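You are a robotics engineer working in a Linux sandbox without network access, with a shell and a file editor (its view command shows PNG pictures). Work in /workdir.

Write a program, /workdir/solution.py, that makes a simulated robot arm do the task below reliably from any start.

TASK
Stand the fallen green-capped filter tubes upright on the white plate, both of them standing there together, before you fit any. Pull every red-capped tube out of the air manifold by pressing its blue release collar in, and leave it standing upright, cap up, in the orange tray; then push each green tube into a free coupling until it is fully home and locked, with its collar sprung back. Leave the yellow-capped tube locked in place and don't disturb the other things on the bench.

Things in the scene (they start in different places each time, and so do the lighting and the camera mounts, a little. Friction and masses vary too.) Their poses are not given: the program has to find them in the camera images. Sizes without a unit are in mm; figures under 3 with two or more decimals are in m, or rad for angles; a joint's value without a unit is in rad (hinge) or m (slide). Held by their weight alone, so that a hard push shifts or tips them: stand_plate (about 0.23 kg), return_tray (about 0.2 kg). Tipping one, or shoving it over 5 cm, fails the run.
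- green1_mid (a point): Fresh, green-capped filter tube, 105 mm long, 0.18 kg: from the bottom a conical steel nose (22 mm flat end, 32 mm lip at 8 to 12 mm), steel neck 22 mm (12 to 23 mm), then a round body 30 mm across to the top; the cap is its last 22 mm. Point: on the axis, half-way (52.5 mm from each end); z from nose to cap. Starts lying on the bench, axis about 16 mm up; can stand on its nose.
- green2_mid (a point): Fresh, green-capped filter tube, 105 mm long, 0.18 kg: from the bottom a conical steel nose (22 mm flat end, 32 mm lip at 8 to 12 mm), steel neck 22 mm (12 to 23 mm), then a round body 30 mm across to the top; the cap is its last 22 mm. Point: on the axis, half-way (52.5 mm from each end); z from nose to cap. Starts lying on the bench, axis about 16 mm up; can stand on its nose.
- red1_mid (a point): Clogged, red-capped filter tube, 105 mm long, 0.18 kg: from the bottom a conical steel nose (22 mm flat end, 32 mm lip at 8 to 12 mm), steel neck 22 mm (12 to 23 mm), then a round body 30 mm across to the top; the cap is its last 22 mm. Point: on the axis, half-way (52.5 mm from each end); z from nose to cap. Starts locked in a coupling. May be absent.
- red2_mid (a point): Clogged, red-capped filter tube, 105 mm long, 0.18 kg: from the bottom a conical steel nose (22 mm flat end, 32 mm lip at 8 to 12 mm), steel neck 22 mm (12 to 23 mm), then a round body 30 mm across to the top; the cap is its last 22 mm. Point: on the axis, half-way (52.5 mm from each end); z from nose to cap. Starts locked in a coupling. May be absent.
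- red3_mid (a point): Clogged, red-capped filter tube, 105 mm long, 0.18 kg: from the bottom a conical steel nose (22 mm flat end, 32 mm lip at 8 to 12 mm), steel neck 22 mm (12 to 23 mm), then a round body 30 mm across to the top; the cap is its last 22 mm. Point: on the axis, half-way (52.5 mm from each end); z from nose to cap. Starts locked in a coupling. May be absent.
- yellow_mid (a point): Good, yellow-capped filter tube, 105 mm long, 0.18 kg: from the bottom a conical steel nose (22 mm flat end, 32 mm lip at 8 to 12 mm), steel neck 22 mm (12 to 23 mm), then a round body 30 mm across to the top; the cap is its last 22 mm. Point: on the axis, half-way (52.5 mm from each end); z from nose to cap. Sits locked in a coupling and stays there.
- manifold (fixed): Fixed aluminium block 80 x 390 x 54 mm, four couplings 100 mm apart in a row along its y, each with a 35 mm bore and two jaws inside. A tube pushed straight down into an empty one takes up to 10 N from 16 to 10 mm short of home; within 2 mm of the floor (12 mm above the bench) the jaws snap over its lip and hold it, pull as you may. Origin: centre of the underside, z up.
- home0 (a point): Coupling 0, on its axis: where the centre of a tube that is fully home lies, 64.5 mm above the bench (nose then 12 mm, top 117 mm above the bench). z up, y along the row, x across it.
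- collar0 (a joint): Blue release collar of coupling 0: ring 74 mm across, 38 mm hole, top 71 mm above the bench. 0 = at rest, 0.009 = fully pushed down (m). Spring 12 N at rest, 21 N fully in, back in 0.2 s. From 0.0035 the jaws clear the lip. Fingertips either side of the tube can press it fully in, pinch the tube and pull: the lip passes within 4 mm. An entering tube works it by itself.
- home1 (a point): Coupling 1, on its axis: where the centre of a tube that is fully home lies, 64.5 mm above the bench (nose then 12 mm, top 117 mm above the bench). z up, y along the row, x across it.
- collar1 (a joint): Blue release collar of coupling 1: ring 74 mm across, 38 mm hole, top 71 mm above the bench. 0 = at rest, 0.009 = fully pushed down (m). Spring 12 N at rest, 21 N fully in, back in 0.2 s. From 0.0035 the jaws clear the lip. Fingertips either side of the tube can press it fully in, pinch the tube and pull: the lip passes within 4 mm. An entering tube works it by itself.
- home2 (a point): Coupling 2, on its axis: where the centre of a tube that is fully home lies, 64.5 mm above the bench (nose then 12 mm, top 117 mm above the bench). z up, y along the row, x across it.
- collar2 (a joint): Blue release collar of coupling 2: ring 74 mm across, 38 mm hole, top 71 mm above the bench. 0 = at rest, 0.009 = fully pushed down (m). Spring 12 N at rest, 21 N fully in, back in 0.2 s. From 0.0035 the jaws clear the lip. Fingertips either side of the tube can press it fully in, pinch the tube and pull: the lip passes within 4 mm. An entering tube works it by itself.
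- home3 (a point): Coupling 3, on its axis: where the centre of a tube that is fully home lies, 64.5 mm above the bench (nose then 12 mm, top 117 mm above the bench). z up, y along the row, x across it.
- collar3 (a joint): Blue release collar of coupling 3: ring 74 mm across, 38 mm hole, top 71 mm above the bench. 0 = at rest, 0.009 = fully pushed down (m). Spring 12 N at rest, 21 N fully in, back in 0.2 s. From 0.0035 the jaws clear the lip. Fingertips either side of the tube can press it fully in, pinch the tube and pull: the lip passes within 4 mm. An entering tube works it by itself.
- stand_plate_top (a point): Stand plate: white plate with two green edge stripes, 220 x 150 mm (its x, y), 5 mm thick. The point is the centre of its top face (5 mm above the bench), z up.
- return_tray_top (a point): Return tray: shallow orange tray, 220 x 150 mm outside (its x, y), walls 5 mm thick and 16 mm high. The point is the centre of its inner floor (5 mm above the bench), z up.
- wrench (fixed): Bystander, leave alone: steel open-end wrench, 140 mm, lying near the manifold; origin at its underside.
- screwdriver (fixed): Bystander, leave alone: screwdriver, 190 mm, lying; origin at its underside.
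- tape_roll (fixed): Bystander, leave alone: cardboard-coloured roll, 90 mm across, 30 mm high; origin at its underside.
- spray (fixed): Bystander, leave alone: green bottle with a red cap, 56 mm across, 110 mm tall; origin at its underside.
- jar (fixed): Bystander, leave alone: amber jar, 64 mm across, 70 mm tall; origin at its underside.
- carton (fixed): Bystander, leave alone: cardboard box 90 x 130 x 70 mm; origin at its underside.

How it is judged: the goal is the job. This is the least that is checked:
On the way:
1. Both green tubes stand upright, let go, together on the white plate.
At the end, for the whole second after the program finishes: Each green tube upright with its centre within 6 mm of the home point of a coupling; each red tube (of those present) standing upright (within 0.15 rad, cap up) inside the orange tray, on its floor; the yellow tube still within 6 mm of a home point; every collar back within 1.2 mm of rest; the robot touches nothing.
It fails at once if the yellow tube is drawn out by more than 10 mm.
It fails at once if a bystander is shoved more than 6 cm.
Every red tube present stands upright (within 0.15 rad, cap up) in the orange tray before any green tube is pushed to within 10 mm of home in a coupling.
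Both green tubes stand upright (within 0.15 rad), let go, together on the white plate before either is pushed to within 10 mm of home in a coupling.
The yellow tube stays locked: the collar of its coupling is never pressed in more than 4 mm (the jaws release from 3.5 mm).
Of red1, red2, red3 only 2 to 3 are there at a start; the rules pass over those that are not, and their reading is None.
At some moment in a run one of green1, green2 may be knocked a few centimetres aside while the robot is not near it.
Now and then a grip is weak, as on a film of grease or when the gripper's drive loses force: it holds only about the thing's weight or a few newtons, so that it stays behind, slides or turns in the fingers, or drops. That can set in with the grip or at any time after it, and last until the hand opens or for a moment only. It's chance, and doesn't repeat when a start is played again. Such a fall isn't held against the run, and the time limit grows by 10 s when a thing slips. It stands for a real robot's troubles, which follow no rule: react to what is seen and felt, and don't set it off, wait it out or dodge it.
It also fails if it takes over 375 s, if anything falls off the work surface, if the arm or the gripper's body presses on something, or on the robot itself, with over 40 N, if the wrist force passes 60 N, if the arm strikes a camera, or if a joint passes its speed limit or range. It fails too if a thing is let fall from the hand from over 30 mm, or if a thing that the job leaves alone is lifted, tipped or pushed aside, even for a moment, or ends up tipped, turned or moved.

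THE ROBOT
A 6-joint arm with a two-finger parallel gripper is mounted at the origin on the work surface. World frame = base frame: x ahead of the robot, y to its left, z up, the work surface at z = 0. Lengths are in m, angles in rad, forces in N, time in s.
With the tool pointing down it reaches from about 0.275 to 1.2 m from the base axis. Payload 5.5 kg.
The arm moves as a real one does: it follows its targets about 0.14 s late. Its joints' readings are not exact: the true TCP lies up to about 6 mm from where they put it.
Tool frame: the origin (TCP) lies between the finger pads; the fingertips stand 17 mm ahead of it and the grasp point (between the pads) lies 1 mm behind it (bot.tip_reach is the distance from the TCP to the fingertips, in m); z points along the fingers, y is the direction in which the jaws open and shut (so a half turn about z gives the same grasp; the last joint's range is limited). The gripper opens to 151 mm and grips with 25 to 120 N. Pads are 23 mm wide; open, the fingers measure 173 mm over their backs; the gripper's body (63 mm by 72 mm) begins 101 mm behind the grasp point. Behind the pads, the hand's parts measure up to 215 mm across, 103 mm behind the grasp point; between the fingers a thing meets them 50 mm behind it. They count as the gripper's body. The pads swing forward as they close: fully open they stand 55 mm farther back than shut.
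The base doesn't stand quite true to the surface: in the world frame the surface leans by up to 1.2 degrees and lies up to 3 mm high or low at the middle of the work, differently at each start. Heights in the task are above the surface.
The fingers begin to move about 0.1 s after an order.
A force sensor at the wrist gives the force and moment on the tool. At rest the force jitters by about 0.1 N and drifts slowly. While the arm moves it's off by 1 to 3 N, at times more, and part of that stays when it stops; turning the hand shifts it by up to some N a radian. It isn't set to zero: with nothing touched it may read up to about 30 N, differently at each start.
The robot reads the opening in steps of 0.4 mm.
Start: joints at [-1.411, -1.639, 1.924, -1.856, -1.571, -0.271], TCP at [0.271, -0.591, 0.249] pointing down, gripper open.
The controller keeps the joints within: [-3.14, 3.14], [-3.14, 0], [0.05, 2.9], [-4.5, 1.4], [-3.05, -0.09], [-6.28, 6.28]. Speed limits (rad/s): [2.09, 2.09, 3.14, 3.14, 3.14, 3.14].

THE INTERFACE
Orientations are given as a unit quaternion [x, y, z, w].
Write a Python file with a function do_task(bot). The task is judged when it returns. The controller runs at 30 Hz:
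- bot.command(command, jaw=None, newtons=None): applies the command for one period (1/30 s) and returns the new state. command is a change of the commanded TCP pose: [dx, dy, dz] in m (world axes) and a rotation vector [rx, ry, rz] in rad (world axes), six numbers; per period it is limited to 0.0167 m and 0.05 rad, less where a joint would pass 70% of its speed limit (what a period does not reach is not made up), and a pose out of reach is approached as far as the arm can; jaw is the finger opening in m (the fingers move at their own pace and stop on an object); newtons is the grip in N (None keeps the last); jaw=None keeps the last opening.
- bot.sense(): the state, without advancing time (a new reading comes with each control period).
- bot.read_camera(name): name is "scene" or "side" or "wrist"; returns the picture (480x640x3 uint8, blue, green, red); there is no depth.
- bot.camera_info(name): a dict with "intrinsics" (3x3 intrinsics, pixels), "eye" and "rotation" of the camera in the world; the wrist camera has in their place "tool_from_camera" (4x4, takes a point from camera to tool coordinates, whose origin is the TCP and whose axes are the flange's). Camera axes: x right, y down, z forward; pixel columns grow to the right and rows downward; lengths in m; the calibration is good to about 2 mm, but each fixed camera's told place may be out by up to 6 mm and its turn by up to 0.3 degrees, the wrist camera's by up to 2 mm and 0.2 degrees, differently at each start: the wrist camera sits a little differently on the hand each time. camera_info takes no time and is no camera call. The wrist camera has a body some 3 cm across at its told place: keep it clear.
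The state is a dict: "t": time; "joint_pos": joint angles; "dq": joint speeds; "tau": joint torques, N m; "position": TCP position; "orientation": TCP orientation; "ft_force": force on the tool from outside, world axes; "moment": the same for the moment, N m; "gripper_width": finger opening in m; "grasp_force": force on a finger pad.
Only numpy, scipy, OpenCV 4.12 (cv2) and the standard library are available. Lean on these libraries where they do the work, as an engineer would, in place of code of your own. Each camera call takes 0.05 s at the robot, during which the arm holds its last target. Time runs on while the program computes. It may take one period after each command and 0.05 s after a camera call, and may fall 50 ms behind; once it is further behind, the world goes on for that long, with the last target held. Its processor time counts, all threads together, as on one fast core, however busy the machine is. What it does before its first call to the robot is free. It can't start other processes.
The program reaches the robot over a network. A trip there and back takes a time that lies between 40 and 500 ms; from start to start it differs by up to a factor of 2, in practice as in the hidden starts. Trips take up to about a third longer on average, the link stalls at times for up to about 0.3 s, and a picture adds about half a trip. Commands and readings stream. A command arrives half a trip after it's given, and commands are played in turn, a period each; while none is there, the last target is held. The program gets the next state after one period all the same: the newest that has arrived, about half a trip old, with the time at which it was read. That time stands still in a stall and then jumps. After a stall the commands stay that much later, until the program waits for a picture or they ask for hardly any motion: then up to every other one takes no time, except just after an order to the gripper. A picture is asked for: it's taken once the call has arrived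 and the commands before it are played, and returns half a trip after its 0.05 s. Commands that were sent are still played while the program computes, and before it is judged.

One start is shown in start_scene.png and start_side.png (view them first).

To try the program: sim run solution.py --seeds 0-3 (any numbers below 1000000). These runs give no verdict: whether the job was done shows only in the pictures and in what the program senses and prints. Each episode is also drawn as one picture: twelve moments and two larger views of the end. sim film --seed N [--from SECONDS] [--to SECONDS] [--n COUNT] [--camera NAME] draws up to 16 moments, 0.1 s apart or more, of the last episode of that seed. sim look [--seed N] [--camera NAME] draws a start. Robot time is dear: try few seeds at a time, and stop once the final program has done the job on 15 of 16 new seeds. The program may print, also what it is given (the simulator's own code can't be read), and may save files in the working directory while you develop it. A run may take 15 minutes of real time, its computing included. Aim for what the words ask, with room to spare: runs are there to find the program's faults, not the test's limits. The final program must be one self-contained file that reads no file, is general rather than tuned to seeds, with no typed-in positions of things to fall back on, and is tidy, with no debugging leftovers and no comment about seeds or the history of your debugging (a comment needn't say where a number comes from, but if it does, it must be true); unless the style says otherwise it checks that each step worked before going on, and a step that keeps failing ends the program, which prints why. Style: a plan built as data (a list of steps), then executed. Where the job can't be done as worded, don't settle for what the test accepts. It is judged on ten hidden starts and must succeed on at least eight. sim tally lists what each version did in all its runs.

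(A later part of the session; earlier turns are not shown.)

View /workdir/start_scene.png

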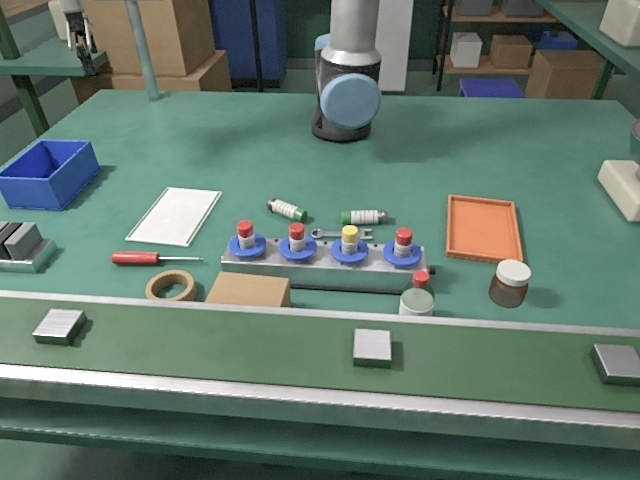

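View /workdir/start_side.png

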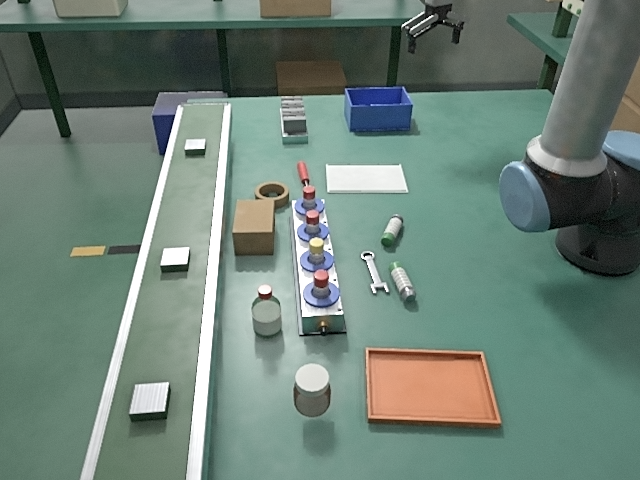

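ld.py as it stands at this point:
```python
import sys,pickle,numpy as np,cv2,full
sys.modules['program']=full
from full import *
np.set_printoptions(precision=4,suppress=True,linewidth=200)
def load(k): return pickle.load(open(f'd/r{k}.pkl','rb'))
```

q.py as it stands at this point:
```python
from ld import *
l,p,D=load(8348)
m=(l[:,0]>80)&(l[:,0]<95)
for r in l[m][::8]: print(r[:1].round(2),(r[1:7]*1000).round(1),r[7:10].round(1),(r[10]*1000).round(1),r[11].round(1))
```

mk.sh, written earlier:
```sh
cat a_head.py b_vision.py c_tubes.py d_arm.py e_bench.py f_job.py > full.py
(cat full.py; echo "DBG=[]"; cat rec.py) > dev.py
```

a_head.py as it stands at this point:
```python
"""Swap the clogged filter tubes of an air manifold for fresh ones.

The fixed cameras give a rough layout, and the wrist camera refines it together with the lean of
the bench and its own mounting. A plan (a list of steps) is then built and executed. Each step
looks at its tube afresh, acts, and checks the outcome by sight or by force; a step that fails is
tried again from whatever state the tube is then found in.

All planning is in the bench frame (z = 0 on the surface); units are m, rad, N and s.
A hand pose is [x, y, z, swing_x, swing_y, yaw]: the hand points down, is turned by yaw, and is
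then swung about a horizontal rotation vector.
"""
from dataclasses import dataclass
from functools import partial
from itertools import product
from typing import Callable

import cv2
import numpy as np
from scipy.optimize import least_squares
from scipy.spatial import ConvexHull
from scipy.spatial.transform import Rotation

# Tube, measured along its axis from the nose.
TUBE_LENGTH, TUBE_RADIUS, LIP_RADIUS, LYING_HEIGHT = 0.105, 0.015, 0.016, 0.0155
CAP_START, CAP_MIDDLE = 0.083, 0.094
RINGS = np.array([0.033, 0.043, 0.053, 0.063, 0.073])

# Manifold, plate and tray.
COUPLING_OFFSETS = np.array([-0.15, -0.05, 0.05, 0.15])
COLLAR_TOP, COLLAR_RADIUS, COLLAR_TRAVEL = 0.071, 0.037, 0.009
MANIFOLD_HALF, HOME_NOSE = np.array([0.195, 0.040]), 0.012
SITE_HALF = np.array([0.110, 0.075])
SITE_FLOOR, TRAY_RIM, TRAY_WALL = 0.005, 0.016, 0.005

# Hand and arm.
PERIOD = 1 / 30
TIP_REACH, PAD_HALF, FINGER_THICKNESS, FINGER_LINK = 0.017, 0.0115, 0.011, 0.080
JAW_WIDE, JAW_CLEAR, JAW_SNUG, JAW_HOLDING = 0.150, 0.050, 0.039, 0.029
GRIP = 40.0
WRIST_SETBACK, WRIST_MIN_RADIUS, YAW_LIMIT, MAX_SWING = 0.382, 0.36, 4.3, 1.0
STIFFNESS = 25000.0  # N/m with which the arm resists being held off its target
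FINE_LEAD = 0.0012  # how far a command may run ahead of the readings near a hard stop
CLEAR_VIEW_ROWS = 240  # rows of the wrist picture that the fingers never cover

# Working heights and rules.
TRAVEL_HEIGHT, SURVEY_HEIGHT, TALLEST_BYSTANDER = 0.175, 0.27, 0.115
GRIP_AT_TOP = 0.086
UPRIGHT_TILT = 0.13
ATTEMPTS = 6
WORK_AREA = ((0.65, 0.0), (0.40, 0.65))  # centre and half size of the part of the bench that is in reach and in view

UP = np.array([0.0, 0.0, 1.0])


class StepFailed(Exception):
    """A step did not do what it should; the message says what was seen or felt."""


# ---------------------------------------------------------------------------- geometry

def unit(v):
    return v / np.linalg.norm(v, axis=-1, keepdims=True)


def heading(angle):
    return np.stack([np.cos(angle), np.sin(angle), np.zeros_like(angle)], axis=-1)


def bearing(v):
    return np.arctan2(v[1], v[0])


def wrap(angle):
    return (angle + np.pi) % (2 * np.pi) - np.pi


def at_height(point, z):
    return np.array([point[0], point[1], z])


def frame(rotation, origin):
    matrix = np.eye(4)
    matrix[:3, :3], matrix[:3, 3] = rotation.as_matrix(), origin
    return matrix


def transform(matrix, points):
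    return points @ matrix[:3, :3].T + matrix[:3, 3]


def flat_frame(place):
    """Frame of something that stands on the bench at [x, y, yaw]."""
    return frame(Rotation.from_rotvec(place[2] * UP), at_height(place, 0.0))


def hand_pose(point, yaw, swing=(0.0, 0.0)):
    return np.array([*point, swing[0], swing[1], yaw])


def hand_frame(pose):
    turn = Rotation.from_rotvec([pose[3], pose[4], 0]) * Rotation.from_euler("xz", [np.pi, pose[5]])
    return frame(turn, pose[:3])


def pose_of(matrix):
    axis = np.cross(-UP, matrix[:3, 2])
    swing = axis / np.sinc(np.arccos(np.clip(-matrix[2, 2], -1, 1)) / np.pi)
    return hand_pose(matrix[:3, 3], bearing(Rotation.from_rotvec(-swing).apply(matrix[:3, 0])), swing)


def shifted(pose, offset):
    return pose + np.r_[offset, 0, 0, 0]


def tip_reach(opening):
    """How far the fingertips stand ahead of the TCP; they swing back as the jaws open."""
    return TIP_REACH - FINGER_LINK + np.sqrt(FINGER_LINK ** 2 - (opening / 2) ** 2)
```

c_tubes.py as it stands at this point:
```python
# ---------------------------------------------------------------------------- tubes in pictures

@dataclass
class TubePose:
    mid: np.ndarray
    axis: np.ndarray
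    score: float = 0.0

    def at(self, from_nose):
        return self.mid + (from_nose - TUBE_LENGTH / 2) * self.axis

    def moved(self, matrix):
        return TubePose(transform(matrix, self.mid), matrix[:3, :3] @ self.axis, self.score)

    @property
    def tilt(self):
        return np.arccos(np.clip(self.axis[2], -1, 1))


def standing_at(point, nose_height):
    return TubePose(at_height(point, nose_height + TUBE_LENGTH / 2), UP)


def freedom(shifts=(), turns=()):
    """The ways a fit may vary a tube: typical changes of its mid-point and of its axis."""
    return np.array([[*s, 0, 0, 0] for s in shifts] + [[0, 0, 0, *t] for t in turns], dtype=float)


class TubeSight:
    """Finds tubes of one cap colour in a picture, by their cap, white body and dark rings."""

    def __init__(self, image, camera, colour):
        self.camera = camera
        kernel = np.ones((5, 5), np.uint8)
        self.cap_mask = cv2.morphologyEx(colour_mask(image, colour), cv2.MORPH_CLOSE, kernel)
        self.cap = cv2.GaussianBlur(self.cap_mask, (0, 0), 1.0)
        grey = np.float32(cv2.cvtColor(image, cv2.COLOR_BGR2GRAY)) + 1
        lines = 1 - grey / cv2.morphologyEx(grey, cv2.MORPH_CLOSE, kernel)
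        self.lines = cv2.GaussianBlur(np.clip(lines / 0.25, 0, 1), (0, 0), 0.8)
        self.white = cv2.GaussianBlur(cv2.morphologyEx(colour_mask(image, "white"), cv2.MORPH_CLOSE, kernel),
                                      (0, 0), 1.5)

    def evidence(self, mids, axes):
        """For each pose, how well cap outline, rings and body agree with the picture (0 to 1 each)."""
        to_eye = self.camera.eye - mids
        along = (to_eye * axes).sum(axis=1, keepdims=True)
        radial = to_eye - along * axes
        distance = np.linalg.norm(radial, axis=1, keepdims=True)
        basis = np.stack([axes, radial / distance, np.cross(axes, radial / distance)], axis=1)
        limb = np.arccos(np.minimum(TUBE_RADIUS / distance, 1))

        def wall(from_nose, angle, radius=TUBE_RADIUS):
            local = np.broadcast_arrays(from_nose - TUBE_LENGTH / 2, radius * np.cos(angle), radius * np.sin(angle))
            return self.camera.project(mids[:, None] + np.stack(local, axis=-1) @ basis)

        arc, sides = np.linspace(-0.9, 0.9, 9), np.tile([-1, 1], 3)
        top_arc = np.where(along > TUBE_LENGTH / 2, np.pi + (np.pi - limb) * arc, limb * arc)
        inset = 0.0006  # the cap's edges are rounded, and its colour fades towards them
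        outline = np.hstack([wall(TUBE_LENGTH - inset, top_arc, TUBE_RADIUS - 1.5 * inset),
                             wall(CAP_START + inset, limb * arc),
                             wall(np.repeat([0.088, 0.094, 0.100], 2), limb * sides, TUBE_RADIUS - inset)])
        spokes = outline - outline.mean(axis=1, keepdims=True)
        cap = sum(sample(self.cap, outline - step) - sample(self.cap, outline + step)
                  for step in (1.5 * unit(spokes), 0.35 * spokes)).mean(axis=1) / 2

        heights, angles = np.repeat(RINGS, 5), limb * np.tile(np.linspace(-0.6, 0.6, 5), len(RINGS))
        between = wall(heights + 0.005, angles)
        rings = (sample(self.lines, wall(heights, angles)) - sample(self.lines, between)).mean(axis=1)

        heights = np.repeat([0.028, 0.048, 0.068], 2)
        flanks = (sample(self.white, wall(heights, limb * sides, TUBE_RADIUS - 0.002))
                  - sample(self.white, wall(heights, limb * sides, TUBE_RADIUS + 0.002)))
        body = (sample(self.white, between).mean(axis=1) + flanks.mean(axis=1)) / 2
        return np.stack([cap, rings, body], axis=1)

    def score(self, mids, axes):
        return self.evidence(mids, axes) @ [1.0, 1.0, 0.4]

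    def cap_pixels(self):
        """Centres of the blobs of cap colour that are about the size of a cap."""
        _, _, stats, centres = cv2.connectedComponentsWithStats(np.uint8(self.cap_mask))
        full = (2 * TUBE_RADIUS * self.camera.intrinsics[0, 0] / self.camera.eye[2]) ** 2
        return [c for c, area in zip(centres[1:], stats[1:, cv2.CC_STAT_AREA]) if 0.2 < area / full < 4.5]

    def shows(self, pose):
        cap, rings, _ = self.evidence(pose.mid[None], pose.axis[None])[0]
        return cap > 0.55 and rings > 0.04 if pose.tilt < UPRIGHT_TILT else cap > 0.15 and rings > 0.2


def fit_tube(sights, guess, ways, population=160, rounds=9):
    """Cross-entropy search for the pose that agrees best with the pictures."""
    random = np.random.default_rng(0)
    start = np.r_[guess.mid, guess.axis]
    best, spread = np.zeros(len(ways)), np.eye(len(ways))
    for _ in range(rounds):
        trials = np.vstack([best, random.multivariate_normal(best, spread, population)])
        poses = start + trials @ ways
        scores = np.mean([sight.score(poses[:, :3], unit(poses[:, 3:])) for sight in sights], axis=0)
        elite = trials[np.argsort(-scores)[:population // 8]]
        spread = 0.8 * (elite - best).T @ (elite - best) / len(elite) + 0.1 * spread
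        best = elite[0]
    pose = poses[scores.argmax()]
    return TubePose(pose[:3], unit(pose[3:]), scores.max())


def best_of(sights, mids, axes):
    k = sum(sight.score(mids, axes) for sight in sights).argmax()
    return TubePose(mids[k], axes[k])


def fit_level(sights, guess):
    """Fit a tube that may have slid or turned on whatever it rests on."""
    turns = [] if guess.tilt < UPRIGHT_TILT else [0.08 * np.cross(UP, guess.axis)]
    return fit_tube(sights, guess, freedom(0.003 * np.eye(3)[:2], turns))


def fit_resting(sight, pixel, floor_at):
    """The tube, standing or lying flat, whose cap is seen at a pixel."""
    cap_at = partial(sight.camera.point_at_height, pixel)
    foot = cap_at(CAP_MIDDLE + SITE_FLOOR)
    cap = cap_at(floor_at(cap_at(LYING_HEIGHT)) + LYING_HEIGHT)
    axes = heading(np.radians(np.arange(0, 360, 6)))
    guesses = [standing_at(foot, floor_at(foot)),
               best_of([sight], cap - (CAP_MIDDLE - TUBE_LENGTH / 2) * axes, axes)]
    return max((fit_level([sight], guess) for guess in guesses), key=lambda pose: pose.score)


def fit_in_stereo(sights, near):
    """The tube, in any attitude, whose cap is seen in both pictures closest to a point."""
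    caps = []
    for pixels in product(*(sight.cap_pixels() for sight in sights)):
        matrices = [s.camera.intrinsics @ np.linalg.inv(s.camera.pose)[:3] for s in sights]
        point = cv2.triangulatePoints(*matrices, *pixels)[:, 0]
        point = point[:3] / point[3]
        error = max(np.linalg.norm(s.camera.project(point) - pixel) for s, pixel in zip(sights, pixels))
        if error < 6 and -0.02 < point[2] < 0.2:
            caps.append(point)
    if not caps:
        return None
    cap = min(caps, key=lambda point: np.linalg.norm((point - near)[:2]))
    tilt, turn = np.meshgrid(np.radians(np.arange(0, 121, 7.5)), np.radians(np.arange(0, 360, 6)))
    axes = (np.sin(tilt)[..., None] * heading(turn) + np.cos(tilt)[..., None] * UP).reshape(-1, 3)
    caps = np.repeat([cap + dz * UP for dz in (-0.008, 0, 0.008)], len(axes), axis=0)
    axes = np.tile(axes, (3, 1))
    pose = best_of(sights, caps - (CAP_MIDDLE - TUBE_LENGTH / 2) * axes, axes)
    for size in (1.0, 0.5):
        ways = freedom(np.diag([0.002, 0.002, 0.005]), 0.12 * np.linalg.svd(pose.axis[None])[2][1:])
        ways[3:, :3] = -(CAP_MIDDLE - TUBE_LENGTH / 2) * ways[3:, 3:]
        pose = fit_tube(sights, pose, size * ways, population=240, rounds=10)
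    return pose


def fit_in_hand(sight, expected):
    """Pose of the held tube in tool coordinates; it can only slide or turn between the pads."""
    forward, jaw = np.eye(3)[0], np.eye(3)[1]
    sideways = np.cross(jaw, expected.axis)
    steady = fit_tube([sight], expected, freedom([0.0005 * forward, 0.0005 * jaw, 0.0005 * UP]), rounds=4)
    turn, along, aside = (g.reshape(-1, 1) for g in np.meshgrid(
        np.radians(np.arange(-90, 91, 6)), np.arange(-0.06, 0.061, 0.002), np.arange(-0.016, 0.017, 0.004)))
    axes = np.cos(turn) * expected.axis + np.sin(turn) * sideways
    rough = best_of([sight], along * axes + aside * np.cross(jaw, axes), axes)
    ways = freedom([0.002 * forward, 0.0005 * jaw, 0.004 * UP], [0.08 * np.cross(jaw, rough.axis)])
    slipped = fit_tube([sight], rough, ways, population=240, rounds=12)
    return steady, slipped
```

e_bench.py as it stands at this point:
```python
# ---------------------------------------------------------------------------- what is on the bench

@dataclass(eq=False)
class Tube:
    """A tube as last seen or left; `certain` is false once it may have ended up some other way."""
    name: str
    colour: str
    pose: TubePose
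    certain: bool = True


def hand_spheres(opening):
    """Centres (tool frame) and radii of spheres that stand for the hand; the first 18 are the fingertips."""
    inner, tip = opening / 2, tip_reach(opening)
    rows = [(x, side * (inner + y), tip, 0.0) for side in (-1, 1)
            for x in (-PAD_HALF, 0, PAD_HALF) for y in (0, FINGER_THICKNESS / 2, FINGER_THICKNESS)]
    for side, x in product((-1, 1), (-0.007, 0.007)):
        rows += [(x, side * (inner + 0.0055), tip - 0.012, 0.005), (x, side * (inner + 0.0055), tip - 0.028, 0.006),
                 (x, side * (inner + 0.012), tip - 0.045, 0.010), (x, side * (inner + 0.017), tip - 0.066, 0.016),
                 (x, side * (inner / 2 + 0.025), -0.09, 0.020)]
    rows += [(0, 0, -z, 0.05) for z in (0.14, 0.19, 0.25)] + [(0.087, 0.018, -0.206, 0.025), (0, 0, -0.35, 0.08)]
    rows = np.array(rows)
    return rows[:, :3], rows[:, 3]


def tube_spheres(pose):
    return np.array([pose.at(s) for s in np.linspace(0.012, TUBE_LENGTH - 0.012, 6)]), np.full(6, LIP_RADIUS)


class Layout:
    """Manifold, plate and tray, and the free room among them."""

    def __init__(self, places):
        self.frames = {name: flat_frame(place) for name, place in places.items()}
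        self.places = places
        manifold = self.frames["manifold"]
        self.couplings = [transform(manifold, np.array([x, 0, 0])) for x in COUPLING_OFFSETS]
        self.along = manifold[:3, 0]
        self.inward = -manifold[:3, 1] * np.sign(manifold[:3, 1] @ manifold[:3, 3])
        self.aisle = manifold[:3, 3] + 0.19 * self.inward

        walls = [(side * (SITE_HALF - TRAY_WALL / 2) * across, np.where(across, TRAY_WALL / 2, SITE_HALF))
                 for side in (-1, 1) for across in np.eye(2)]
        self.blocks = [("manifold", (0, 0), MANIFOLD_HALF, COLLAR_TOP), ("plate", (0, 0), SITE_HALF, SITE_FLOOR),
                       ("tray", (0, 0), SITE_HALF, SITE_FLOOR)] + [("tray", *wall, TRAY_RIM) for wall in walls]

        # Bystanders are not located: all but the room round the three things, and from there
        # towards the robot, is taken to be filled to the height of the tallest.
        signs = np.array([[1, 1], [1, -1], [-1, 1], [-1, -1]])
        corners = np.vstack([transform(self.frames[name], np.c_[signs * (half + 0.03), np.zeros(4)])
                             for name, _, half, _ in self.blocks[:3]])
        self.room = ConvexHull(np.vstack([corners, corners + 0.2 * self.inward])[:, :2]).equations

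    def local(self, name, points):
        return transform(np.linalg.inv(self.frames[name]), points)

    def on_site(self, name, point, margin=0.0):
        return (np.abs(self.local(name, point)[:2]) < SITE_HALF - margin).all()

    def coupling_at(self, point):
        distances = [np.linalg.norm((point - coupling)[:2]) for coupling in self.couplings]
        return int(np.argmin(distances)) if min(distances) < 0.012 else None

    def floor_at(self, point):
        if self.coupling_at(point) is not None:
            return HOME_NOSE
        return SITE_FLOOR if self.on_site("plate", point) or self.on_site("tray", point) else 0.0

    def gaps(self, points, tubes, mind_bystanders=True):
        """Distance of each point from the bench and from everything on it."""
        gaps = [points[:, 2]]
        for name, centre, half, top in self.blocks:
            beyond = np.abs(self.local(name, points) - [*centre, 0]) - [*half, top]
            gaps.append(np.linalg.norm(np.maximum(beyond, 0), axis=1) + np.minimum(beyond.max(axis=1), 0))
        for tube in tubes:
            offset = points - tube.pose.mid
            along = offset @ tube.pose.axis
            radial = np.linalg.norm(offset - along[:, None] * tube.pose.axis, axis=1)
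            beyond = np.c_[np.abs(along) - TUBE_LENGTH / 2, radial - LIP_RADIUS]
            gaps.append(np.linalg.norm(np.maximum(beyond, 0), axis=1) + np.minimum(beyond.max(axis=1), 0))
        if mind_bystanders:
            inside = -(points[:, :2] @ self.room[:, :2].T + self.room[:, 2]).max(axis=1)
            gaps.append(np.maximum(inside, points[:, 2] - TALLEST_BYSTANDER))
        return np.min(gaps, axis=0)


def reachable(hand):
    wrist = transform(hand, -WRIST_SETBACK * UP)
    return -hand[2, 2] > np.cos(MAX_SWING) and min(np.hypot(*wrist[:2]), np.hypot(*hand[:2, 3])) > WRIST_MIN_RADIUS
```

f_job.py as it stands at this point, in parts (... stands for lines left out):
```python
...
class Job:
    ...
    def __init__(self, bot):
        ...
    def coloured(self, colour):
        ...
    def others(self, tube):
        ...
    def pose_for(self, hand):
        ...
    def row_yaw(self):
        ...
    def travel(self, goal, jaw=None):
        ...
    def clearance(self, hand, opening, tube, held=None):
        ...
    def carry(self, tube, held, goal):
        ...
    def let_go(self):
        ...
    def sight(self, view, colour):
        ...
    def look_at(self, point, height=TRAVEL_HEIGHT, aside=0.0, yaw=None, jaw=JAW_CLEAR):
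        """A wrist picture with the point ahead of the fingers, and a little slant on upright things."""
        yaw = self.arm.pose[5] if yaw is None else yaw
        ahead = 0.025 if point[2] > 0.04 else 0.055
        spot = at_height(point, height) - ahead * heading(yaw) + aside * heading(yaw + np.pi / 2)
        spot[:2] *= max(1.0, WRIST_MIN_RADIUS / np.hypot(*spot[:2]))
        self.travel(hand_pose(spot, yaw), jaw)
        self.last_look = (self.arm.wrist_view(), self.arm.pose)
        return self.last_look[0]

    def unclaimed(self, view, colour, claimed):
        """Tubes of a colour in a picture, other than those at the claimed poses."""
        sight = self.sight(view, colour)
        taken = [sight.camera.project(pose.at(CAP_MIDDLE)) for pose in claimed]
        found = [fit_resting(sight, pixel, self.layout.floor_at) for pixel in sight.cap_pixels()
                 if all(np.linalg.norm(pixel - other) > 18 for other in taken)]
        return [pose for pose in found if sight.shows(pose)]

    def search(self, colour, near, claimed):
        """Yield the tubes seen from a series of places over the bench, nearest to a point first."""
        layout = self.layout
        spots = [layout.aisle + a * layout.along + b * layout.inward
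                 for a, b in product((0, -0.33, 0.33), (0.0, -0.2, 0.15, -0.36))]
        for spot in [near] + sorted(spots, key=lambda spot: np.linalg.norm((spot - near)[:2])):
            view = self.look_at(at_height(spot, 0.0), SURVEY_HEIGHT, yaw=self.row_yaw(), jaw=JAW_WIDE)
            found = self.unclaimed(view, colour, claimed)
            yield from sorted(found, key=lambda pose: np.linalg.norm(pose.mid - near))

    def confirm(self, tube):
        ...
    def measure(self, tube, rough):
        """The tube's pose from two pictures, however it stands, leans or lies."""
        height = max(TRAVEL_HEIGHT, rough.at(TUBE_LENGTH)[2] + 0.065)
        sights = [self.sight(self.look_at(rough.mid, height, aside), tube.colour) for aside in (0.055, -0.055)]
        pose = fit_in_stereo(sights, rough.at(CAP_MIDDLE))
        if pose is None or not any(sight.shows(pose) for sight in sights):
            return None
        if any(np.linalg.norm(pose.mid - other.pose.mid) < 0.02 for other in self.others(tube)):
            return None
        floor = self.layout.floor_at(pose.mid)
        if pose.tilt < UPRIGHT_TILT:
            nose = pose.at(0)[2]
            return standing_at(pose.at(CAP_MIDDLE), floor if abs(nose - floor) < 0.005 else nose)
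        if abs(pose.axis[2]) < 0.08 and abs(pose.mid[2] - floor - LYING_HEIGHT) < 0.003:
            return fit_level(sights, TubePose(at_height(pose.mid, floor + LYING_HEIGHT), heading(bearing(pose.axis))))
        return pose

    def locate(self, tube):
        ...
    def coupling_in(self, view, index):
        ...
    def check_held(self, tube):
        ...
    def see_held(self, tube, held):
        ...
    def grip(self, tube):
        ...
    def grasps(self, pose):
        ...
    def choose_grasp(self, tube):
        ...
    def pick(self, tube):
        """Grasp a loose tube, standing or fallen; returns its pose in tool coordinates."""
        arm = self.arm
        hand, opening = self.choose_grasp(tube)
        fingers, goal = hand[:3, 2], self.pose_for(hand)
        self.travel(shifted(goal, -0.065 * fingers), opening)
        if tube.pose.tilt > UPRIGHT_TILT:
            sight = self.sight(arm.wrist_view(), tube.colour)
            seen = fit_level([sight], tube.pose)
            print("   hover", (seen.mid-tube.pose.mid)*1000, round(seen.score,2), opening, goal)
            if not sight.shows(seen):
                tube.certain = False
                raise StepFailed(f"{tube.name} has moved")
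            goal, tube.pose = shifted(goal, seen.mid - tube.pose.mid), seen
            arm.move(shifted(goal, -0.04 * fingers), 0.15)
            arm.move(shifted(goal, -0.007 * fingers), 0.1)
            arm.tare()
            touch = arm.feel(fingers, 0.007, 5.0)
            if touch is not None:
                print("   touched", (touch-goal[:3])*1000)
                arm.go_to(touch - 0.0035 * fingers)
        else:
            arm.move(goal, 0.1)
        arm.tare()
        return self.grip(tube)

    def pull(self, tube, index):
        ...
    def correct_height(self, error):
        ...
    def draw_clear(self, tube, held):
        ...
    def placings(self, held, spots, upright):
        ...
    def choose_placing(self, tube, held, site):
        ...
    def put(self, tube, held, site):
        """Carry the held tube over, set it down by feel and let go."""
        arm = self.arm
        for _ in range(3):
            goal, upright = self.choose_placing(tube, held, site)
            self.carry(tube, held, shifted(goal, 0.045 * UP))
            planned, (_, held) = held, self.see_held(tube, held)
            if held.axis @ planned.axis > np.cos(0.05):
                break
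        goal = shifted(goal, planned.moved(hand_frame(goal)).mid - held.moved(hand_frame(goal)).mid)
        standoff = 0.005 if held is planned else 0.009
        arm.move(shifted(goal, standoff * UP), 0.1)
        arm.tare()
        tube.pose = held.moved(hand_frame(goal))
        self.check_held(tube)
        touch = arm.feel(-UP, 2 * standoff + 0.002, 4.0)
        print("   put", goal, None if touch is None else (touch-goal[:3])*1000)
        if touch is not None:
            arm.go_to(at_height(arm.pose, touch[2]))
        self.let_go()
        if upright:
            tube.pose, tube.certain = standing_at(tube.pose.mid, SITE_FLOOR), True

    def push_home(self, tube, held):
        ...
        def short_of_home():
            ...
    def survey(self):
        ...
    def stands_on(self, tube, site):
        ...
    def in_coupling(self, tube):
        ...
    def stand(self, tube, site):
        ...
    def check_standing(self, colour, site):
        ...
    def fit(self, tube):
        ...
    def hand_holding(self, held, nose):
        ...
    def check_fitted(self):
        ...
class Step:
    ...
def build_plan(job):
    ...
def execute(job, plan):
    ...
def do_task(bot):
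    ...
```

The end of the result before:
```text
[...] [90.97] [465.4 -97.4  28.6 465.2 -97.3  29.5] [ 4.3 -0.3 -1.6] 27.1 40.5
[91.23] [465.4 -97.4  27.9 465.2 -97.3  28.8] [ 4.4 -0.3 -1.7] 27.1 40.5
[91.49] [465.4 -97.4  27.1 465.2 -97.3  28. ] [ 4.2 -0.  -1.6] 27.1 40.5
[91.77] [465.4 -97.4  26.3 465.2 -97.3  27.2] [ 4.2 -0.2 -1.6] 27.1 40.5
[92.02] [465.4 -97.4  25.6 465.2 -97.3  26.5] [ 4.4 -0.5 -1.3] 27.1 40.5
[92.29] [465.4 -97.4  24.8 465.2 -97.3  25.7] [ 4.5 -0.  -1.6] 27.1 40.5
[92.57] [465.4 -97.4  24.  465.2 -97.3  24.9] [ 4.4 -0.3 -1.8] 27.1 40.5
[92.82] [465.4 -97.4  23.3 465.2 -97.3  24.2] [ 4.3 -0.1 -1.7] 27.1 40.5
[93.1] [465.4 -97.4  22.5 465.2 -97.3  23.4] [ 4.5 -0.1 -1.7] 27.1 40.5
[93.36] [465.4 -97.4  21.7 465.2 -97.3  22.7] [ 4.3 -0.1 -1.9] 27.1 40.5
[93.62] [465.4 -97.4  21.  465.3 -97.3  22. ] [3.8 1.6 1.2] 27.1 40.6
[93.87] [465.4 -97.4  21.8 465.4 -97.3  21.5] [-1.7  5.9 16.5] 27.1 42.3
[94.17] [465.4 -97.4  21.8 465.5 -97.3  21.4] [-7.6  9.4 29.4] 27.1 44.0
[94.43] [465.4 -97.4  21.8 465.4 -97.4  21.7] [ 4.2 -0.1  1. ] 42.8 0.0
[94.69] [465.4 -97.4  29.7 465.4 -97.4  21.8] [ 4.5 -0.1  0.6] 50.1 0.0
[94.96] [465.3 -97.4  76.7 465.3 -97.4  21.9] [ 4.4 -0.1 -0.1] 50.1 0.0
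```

```bash
cd /workdir; cat > q.py <<'E'
from ld import *
exec(open('ov.py').read())
l,p,D=load(8348)
def mk(v):
    n,im,s,info=v
    return View(im,info['intrinsics'],frame(Rotation.from_quat(s['orientation']),s['position']),True)
V=[mk(v) for v in p[2:]];T=[v[2]['t'] for v in p[2:]]
told=Calibration(np.eye(4),p[2][3]['tool_from_camera'])
pl={'manifold':[ 0.6531, -0.0186,  1.5828], 'plate':[0.4802, 0.366 , 0.0999], 'tray':[ 0.5024, -0.3614,  2.9699]}
cal,pl=adjust_layout([(n,v,np.array(pl[n])) for n,v in zip(['tray']+['manifold']*3+['plate'],V)],told.mount);L=Layout(pl)
for t,v in zip(T,V):
    if t<15 or t>90: continue
    s=TubeSight(v.image,v.camera(cal),'green')
    for px in s.cap_pixels():
        q=fit_resting(s,px,L.floor_at);e=s.evidence(q.mid[None],q.axis[None])[0]
        out=''
        if q.tilt>1 and e[1]>.4:
            ss=np.arange(0,.12,.0001);n=unit(np.cross(np.cross(q.axis,s.camera.eye-q.mid),q.axis))
            P=q.mid+(ss-.0525)[:,None]*q.axis+.015*n;g=sample(np.float32(v.image[...,1]),s.camera.project(P)[None])[0]
            r=[]
            for c in RINGS:
                w=abs(ss-c)<.002;d=np.clip(g[w].max()-g[w]-.4*np.ptp(g[w]),0,None);r.append((ss[w]@d/d.sum())*1000)
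            rr=sample(cv2.GaussianBlur(np.float32(v.image[...,2]),(3,3),0),s.camera.project(P)[None])[0];dr=np.gradient(rr)
            out=np.round(r,1),ss[150:280][dr[150:280].argmax()].round(4),ss[780:880][dr[780:880].argmin()].round(4)
        print(round(t,1),px.round(),q.mid,round(q.tilt,1),e.round(2),out)
E
python3 q.py
```

```text
15.7 [269. 129.] [ 0.4662 -0.0948  0.0155] 1.6 [0.85 0.57 0.88] (array([33.1, 43.1, 52.9, 63. , 72.9]), np.float64(0.0239), np.float64(0.0833))
15.7 [397. 137.] [0.4798 0.1233 0.0155] 1.6 [0.83 0.53 0.88] (array([33. , 42.9, 53.2, 63.1, 73.2]), np.float64(0.0151), np.float64(0.0828))
17.4 [344. 134.] [ 0.4665 -0.0953  0.0155] 1.6 [0.85 0.67 0.92] (array([33.1, 43.1, 53. , 63. , 72.8]), np.float64(0.0236), np.float64(0.0829))
17.4 [502. 144.] [0.4797 0.1222 0.0155] 1.6 [0.8  0.62 0.93] (array([33.1, 43.2, 53.1, 63.1, 73.1]), np.float64(0.0156), np.float64(0.0833))
17.4 [536. 423.] [0.8094 0.1922 0.0155] 1.6 [0.14 0.04 0.67] 
23.1 [289. 294.] [ 0.4666 -0.0918  0.0155] 1.6 [0.81 0.7  0.96] (array([33.3, 43.2, 53.2, 63.1, 73. ]), np.float64(0.0162), np.float64(0.0829))
32.3 [278. 339.] [0.5474 0.5459 0.0525] 0.0 [0.46 0.24 0.02] 
39.3 [294. 203.] [0.5327 0.3759 0.0575] 0.0 [0.73 0.03 0.19] 
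41.7 [301. 136.] [0.5336 0.3758 0.0575] 0.0 [ 0.87  0.   -0.14] 
43.2 [367. 221.] [0.5736 0.4242 0.0205] 1.6 [0.77 0.07 0.4 ] 
45.0 [255. 381.] [0.9609 0.2166 0.0155] 1.6 [0.35 0.07 0.29] 
45.0 [ 31. 439.] [ 1.114  -0.0149  0.0155] 1.6 [0.53 0.09 0.14] 
45.0 [632. 436.] [1.0347 0.735  0.0155] 1.6 [0.32 0.03 0.34] 
47.4 [180.  97.] [0.2865 0.2239 0.0155] 1.6 [0.84 0.6  0.79] (array([33.5, 43.5, 53.2, 63.1, 72.8]), np.float64(0.0229), np.float64(0.0825))
47.4 [359. 347.] [0.5252 0.3792 0.0205] 1.6 [0.37 0.05 0.41] 
49.2 [310. 126.] [0.2863 0.2212 0.0155] 1.6 [0.85 0.68 0.85] (array([33.4, 43.3, 53.1, 63.1, 72.8]), np.float64(0.0159), np.float64(0.0827))
49.2 [525. 436.] [0.5271 0.3689 0.0575] 0.0 [0.36 0.31 0.5 ] 
50.8 [181. 125.] [0.2863 0.2236 0.0155] 1.6 [0.81 0.69 0.73] (array([33.5, 43.2, 53.1, 63. , 72.8]), np.float64(0.0237), np.float64(0.0822))
50.8 [406. 444.] [0.538  0.3806 0.0575] 0.0 [0.44 0.05 0.24] 
56.4 [293. 285.] [0.2878 0.2238 0.0155] 1.6 [0.73 0.69 0.92] (array([33.8, 43.6, 53.2, 63. , 72.7]), np.float64(0.0238), np.float64(0.0823))
65.5 [284. 330.] [ 0.4548 -0.1205  0.0155] 1.6 [0.59 0.12 0.63] 
74.4 [338. 142.] [ 0.466  -0.0953  0.0155] 1.6 [0.85 0.57 0.88] (array([33.1, 43. , 53. , 62.9, 72.9]), np.float64(0.0224), np.float64(0.082))
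75.9 [407. 153.] [ 0.4661 -0.0943  0.0155] 1.6 [0.84 0.68 0.92] (array([33.3, 43.3, 53.1, 63. , 72.9]), np.float64(0.0234), np.float64(0.0824))
77.4 [279. 152.] [ 0.4665 -0.096   0.0155] 1.6 [0.85 0.7  0.93] (array([33.3, 43.2, 53.1, 62.9, 72.9]), np.float64(0.0167), np.float64(0.0829))
80.9 [292. 285.] [ 0.4668 -0.0929  0.0155] 1.6 [0.78 0.72 0.95] (array([33.6, 43.3, 53.3, 63. , 72.7]), np.float64(0.023), np.float64(0.0818))
88.6 [283. 334.] [ 0.4496 -0.1193  0.0155] 1.6 [0.63 0.09 0.56]
```

```bash
cd /workdir; cat > ih.py <<'E'
from ld import *
exec(open('ov.py').read())
l,p,D=load(sys.argv[1]);ims=[]
cam=Camera(p[2][3]['intrinsics'],p[2][3]['tool_from_camera'].copy());cam.pose[:3,3]+=np.array(eval(sys.argv[2]))/1000
for k in eval(sys.argv[3]):
    _,t,held,steady,slipped=D[k][:5];im=min(p,key=lambda v:abs(v[2]['t']-t))[1]
    ims.append(np.vstack([overlay(im,cam,q,3,110) for q in (held,slipped)]))
cv2.imwrite('m.png',np.hstack(ims))
E
python3 ih.py 8348 .3,-.9,.1 0,2,3
```

View /workdir/m.png

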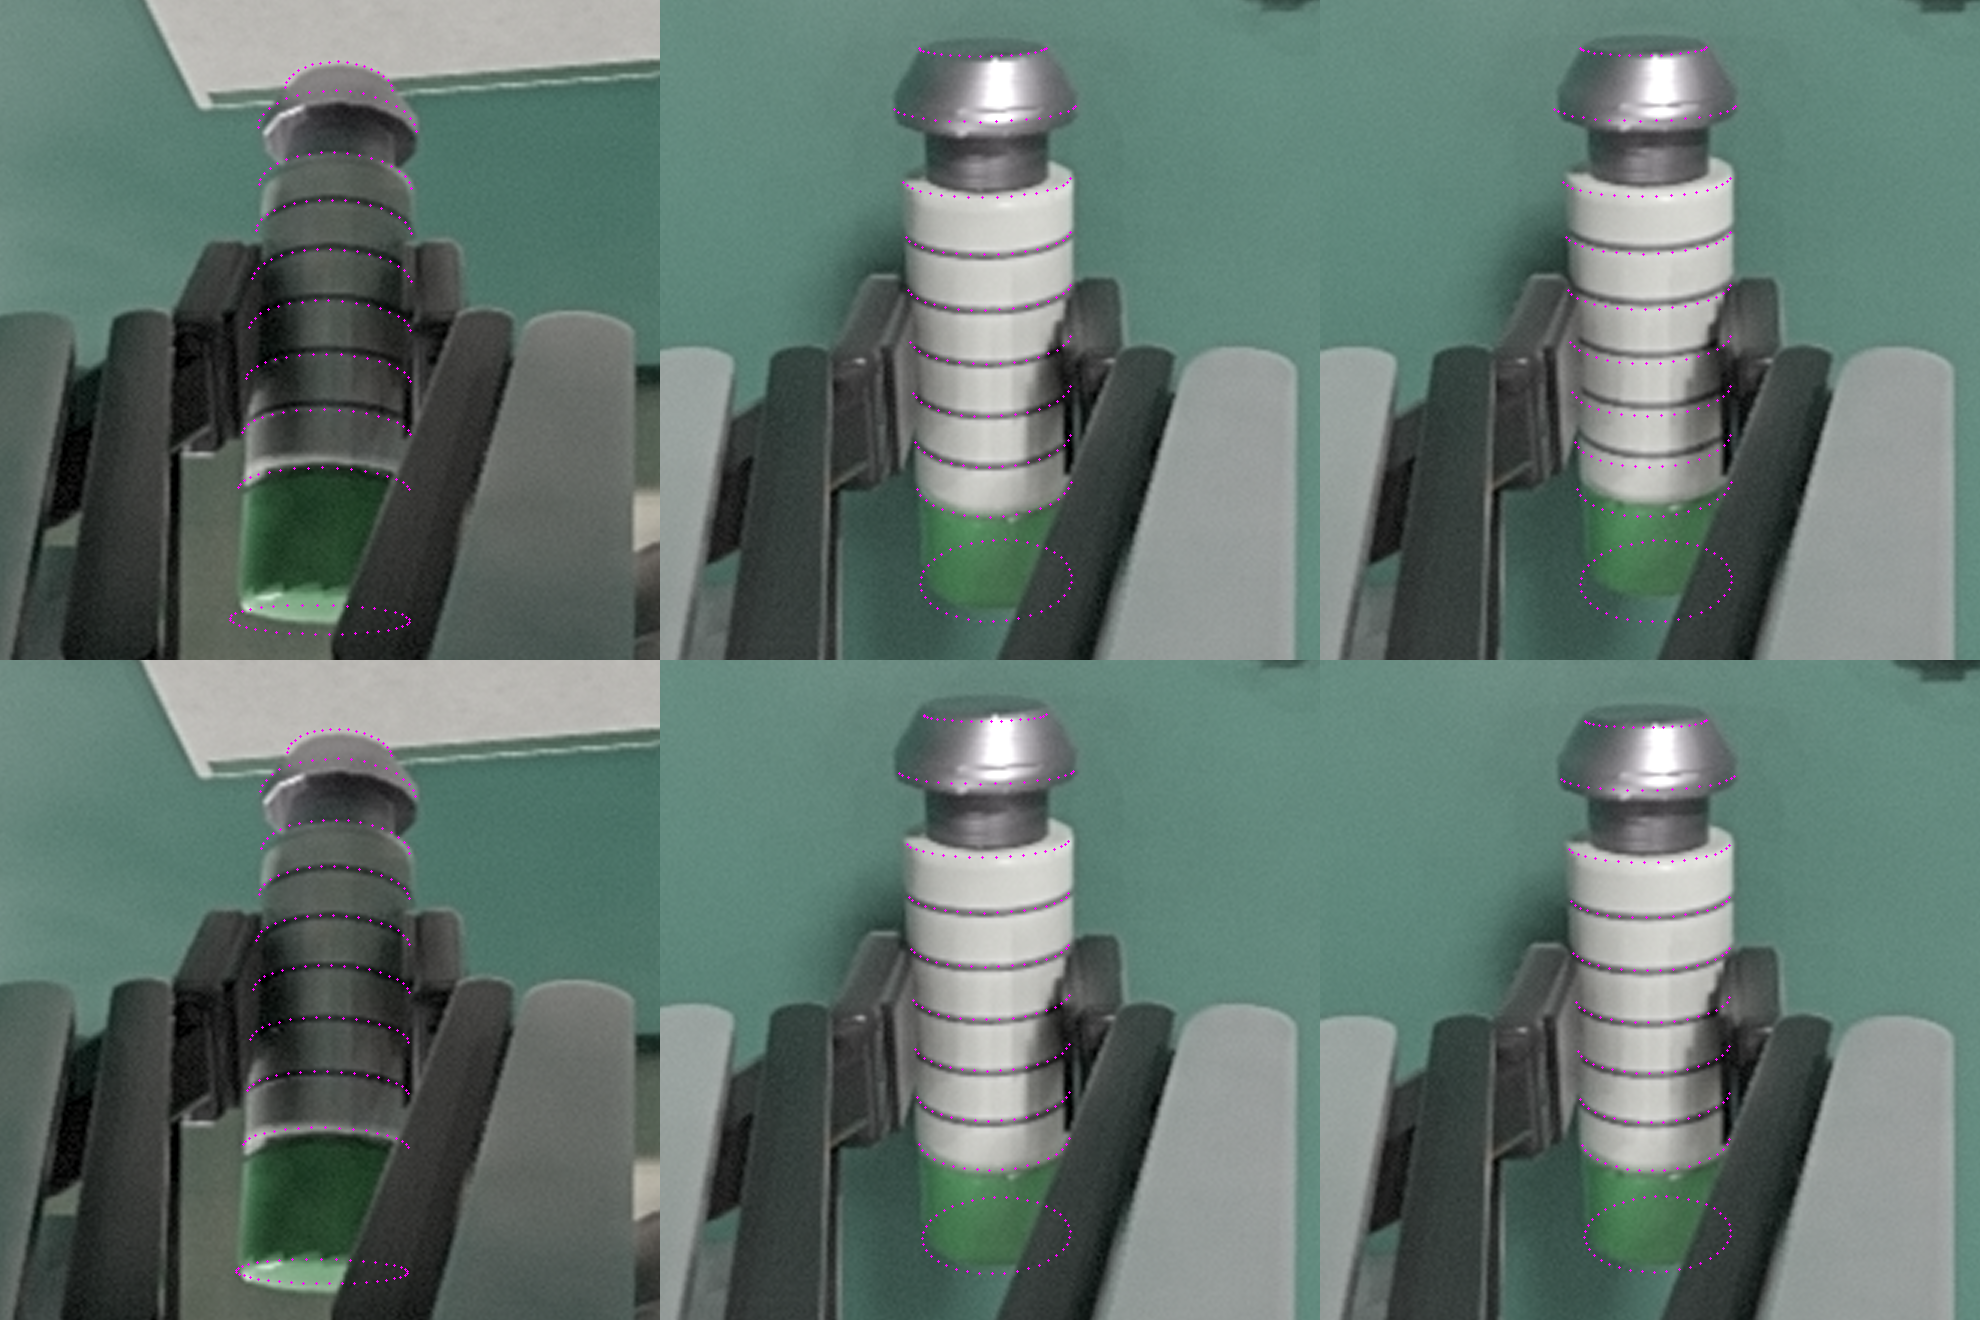

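```bash
cd /workdir; python3 - <<'E'
def sub(f,*pairs):
    s=open(f).read()
    for a,b in zip(pairs[::2],pairs[1::2]):
        assert s.count(a)==1,(f,a,s.count(a)); s=s.replace(a,b)
    open(f,'w').write(s)
open('ed.py','w').write('''def sub(f,*pairs):
    s=open(f).read()
    for a,b in zip(pairs[::2],pairs[1::2]):
        assert s.count(a)==1,(f,a,s.count(a)); s=s.replace(a,b)
    open(f,'w').write(s)
''')
sub('a_head.py','0.382, 0.36, 4.3','0.382, 0.295, 4.3')
sub('c_tubes.py',"return cap > 0.55 and rings > 0.04 if pose.tilt < UPRIGHT_TILT else cap > 0.15 and rings > 0.2",
"return cap > 0.55 if pose.tilt < UPRIGHT_TILT else cap > 0.15 and rings > 0.25",
'''    guesses = [standing_at(foot, floor_at(foot)),
               best_of([sight], cap - (CAP_MIDDLE - TUBE_LENGTH / 2) * axes, axes)]
    return max((fit_level([sight], guess) for guess in guesses), key=lambda pose: pose.score)
''','''    guesses = [best_of([sight], cap - (CAP_MIDDLE - TUBE_LENGTH / 2) * axes, axes), standing_at(foot, floor_at(foot))]
    return next(filter(sight.shows, (fit_level([sight], guess) for guess in guesses)), None)
''','"""The tube, standing or lying flat, whose cap is seen at a pixel."""','"""The tube, lying flat or standing, whose cap is seen at a pixel; None if it is something else."""',
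'''freedom([0.0005 * forward, 0.0005 * jaw, 0.0005 * UP]), rounds=4)''','''freedom([0.0005 * forward, 0.0005 * jaw, 0.003 * ray]), rounds=5)''',
"    sideways = np.cross(jaw, expected.axis)\n","    sideways, ray = np.cross(jaw, expected.axis), unit((expected.mid - sight.camera.eye) * [1, 0, 1])\n")
sub('e_bench.py','''        if mind_bystanders:
            inside = -(points[:, :2] @ self.room[:, :2].T + self.room[:, 2]).max(axis=1)
            gaps.append(np.maximum(inside, points[:, 2] - TALLEST_BYSTANDER))
''','''        if mind_bystanders:
            gaps.append(np.maximum(self.depth_in_room(points), points[:, 2] - TALLEST_BYSTANDER))
''','''    def gaps(self''','''    def depth_in_room(self, points):
        return -(points[..., :2] @ self.room[:, :2].T + self.room[:, 2]).max(axis=-1)

    def gaps(self''',"min(np.hypot(*wrist[:2]), np.hypot(*hand[:2, 3])) > WRIST_MIN_RADIUS","np.hypot(*wrist[:2]) > WRIST_MIN_RADIUS")
sub('f_job.py',"max(1.0, WRIST_MIN_RADIUS / np.hypot","max(1.0, (WRIST_MIN_RADIUS + 0.04) / np.hypot",
"        return [pose for pose in found if sight.shows(pose)]","""        # From above, a bottle's cap passes for a standing tube; bystanders are outside the room.
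        return [pose for pose in found
                if pose and (pose.tilt > UPRIGHT_TILT or self.layout.depth_in_room(pose.mid) > 0)]""",
"            view = self.look_at(at_height(spot, 0.0), SURVEY_HEIGHT, yaw=self.row_yaw(), jaw=JAW_WIDE)",
"            view = self.look_at(at_height(spot, 0.0), SURVEY_HEIGHT, jaw=JAW_WIDE)",
"floor if abs(nose - floor) < 0.005 else nose","floor if nose < floor + 0.007 else nose",
"abs(pose.axis[2]) < 0.08 and abs(pose.mid[2] - floor - LYING_HEIGHT) < 0.003","abs(pose.axis[2]) < 0.1 and pose.mid[2] < floor + LYING_HEIGHT + 0.007",
"""            touch = arm.feel(fingers, 0.007, 5.0)
""","""            touch = arm.feel(-UP, 0.014, 5.0)
""","""            arm.move(shifted(goal, -0.007 * fingers), 0.1)
""","""            arm.move(shifted(goal, 0.003 * UP), 0.1)
""","arm.go_to(touch - 0.0035 * fingers)","arm.go_to(touch + 0.0015 * UP + (tip_reach(opening) - tip_reach(JAW_HOLDING)) * fingers)",
"""        if upright:
            tube.pose, tube.certain = standing_at(tube.pose.mid, SITE_FLOOR), True
""","""        tube.pose, tube.certain = standing_at(tube.pose.mid, SITE_FLOOR) if upright else tube.pose, True
""")
E
sh mk.sh; time sim run dev.py --seeds 3
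```

```text
seed 3: ran (150.27 s, 1.87 s of it while the program computed)
  peaks (forces smoothed over 0.04 s; joint_speed as a share of its limit): {'wrist_N': 24.47, 'joint_speed': 0.49}
  printed:
    KEY 8348
       cal [ 0.0008 -0.0003  1.      0.0015] [ 0.2965 -0.9893  0.1012] {'manifold': array([ 0.6531, -0.0187,  1.5828]), 'plate': array([0.4802, 0.3661, 0.0999]), 'tray': array([ 0.5024, -0.3614,  2.9695])}
     15.8 s  done: survey the bench
       hover [0.0998 3.5734 0.    ] 1.89 0.05 [ 0.4661 -0.0928  0.023  -0.7796 -0.0951 -1.4494]
       held 41.6 [2.8479 0.     0.0908] [-1.0544  0.2053  5.0458] 1.22 [-1.6038 -0.0095  7.4864] 1.7 1.25
       put [ 0.535   0.3735  0.0596  0.7854 -0.     -1.5708] [0.0382 0.03   1.9152]
     48.5 s  done: stand green tube 1 on the plate
       hover [1.0817 2.2885 0.    ] 1.79 0.05 [ 0.2861  0.2189  0.0195  0.     -0.      1.3268]
     68.1 s  stand green tube 2 on the plate: there is no room to put green tube 2 down
       hover [-0.0045  1.438   0.    ] 1.77 0.05 [ 0.2854  0.1941  0.0195  0.     -0.      1.3446]
     84.3 s  stand green tube 2 on the plate: there is no room to put green tube 2 down
       hover [-0.0197  1.4138  0.    ] 1.77 0.05 [ 0.2867  0.1767  0.0195 -0.      0.      1.3677]
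    100.4 s  stand green tube 2 on the plate: there is no room to put green tube 2 down
       hover [-0.0515  1.4032  0.    ] 1.77 0.05 [ 0.2892  0.162   0.0195  0.     -0.      1.3788]
    116.6 s  stand green tube 2 on the plate: there is no room to put green tube 2 down
       hover [-0.1735  1.4657  0.    ] 1.78 0.05 [ 0.2914  0.1423  0.0195 -0.      0.      1.3942]
    132.5 s  stand green tube 2 on the plate: there is no room to put green tube 2 down
       hover [-0.4285  1.435   0.    ] 1.77 0.05 [ 0.2941  0.1248  0.0195 -0.      0.      1.4136]
    148.3 s  stand green tube 2 on the plate: there is no room to put green tube 2 down
    giving up: 'stand green tube 2 on the plate' failed 6 times
seed 3 drawn, picture: /workdir/pics/film_6_3.png
1 run

real	2m25.482s
user	0m0.036s
sys	0m0.000s
```

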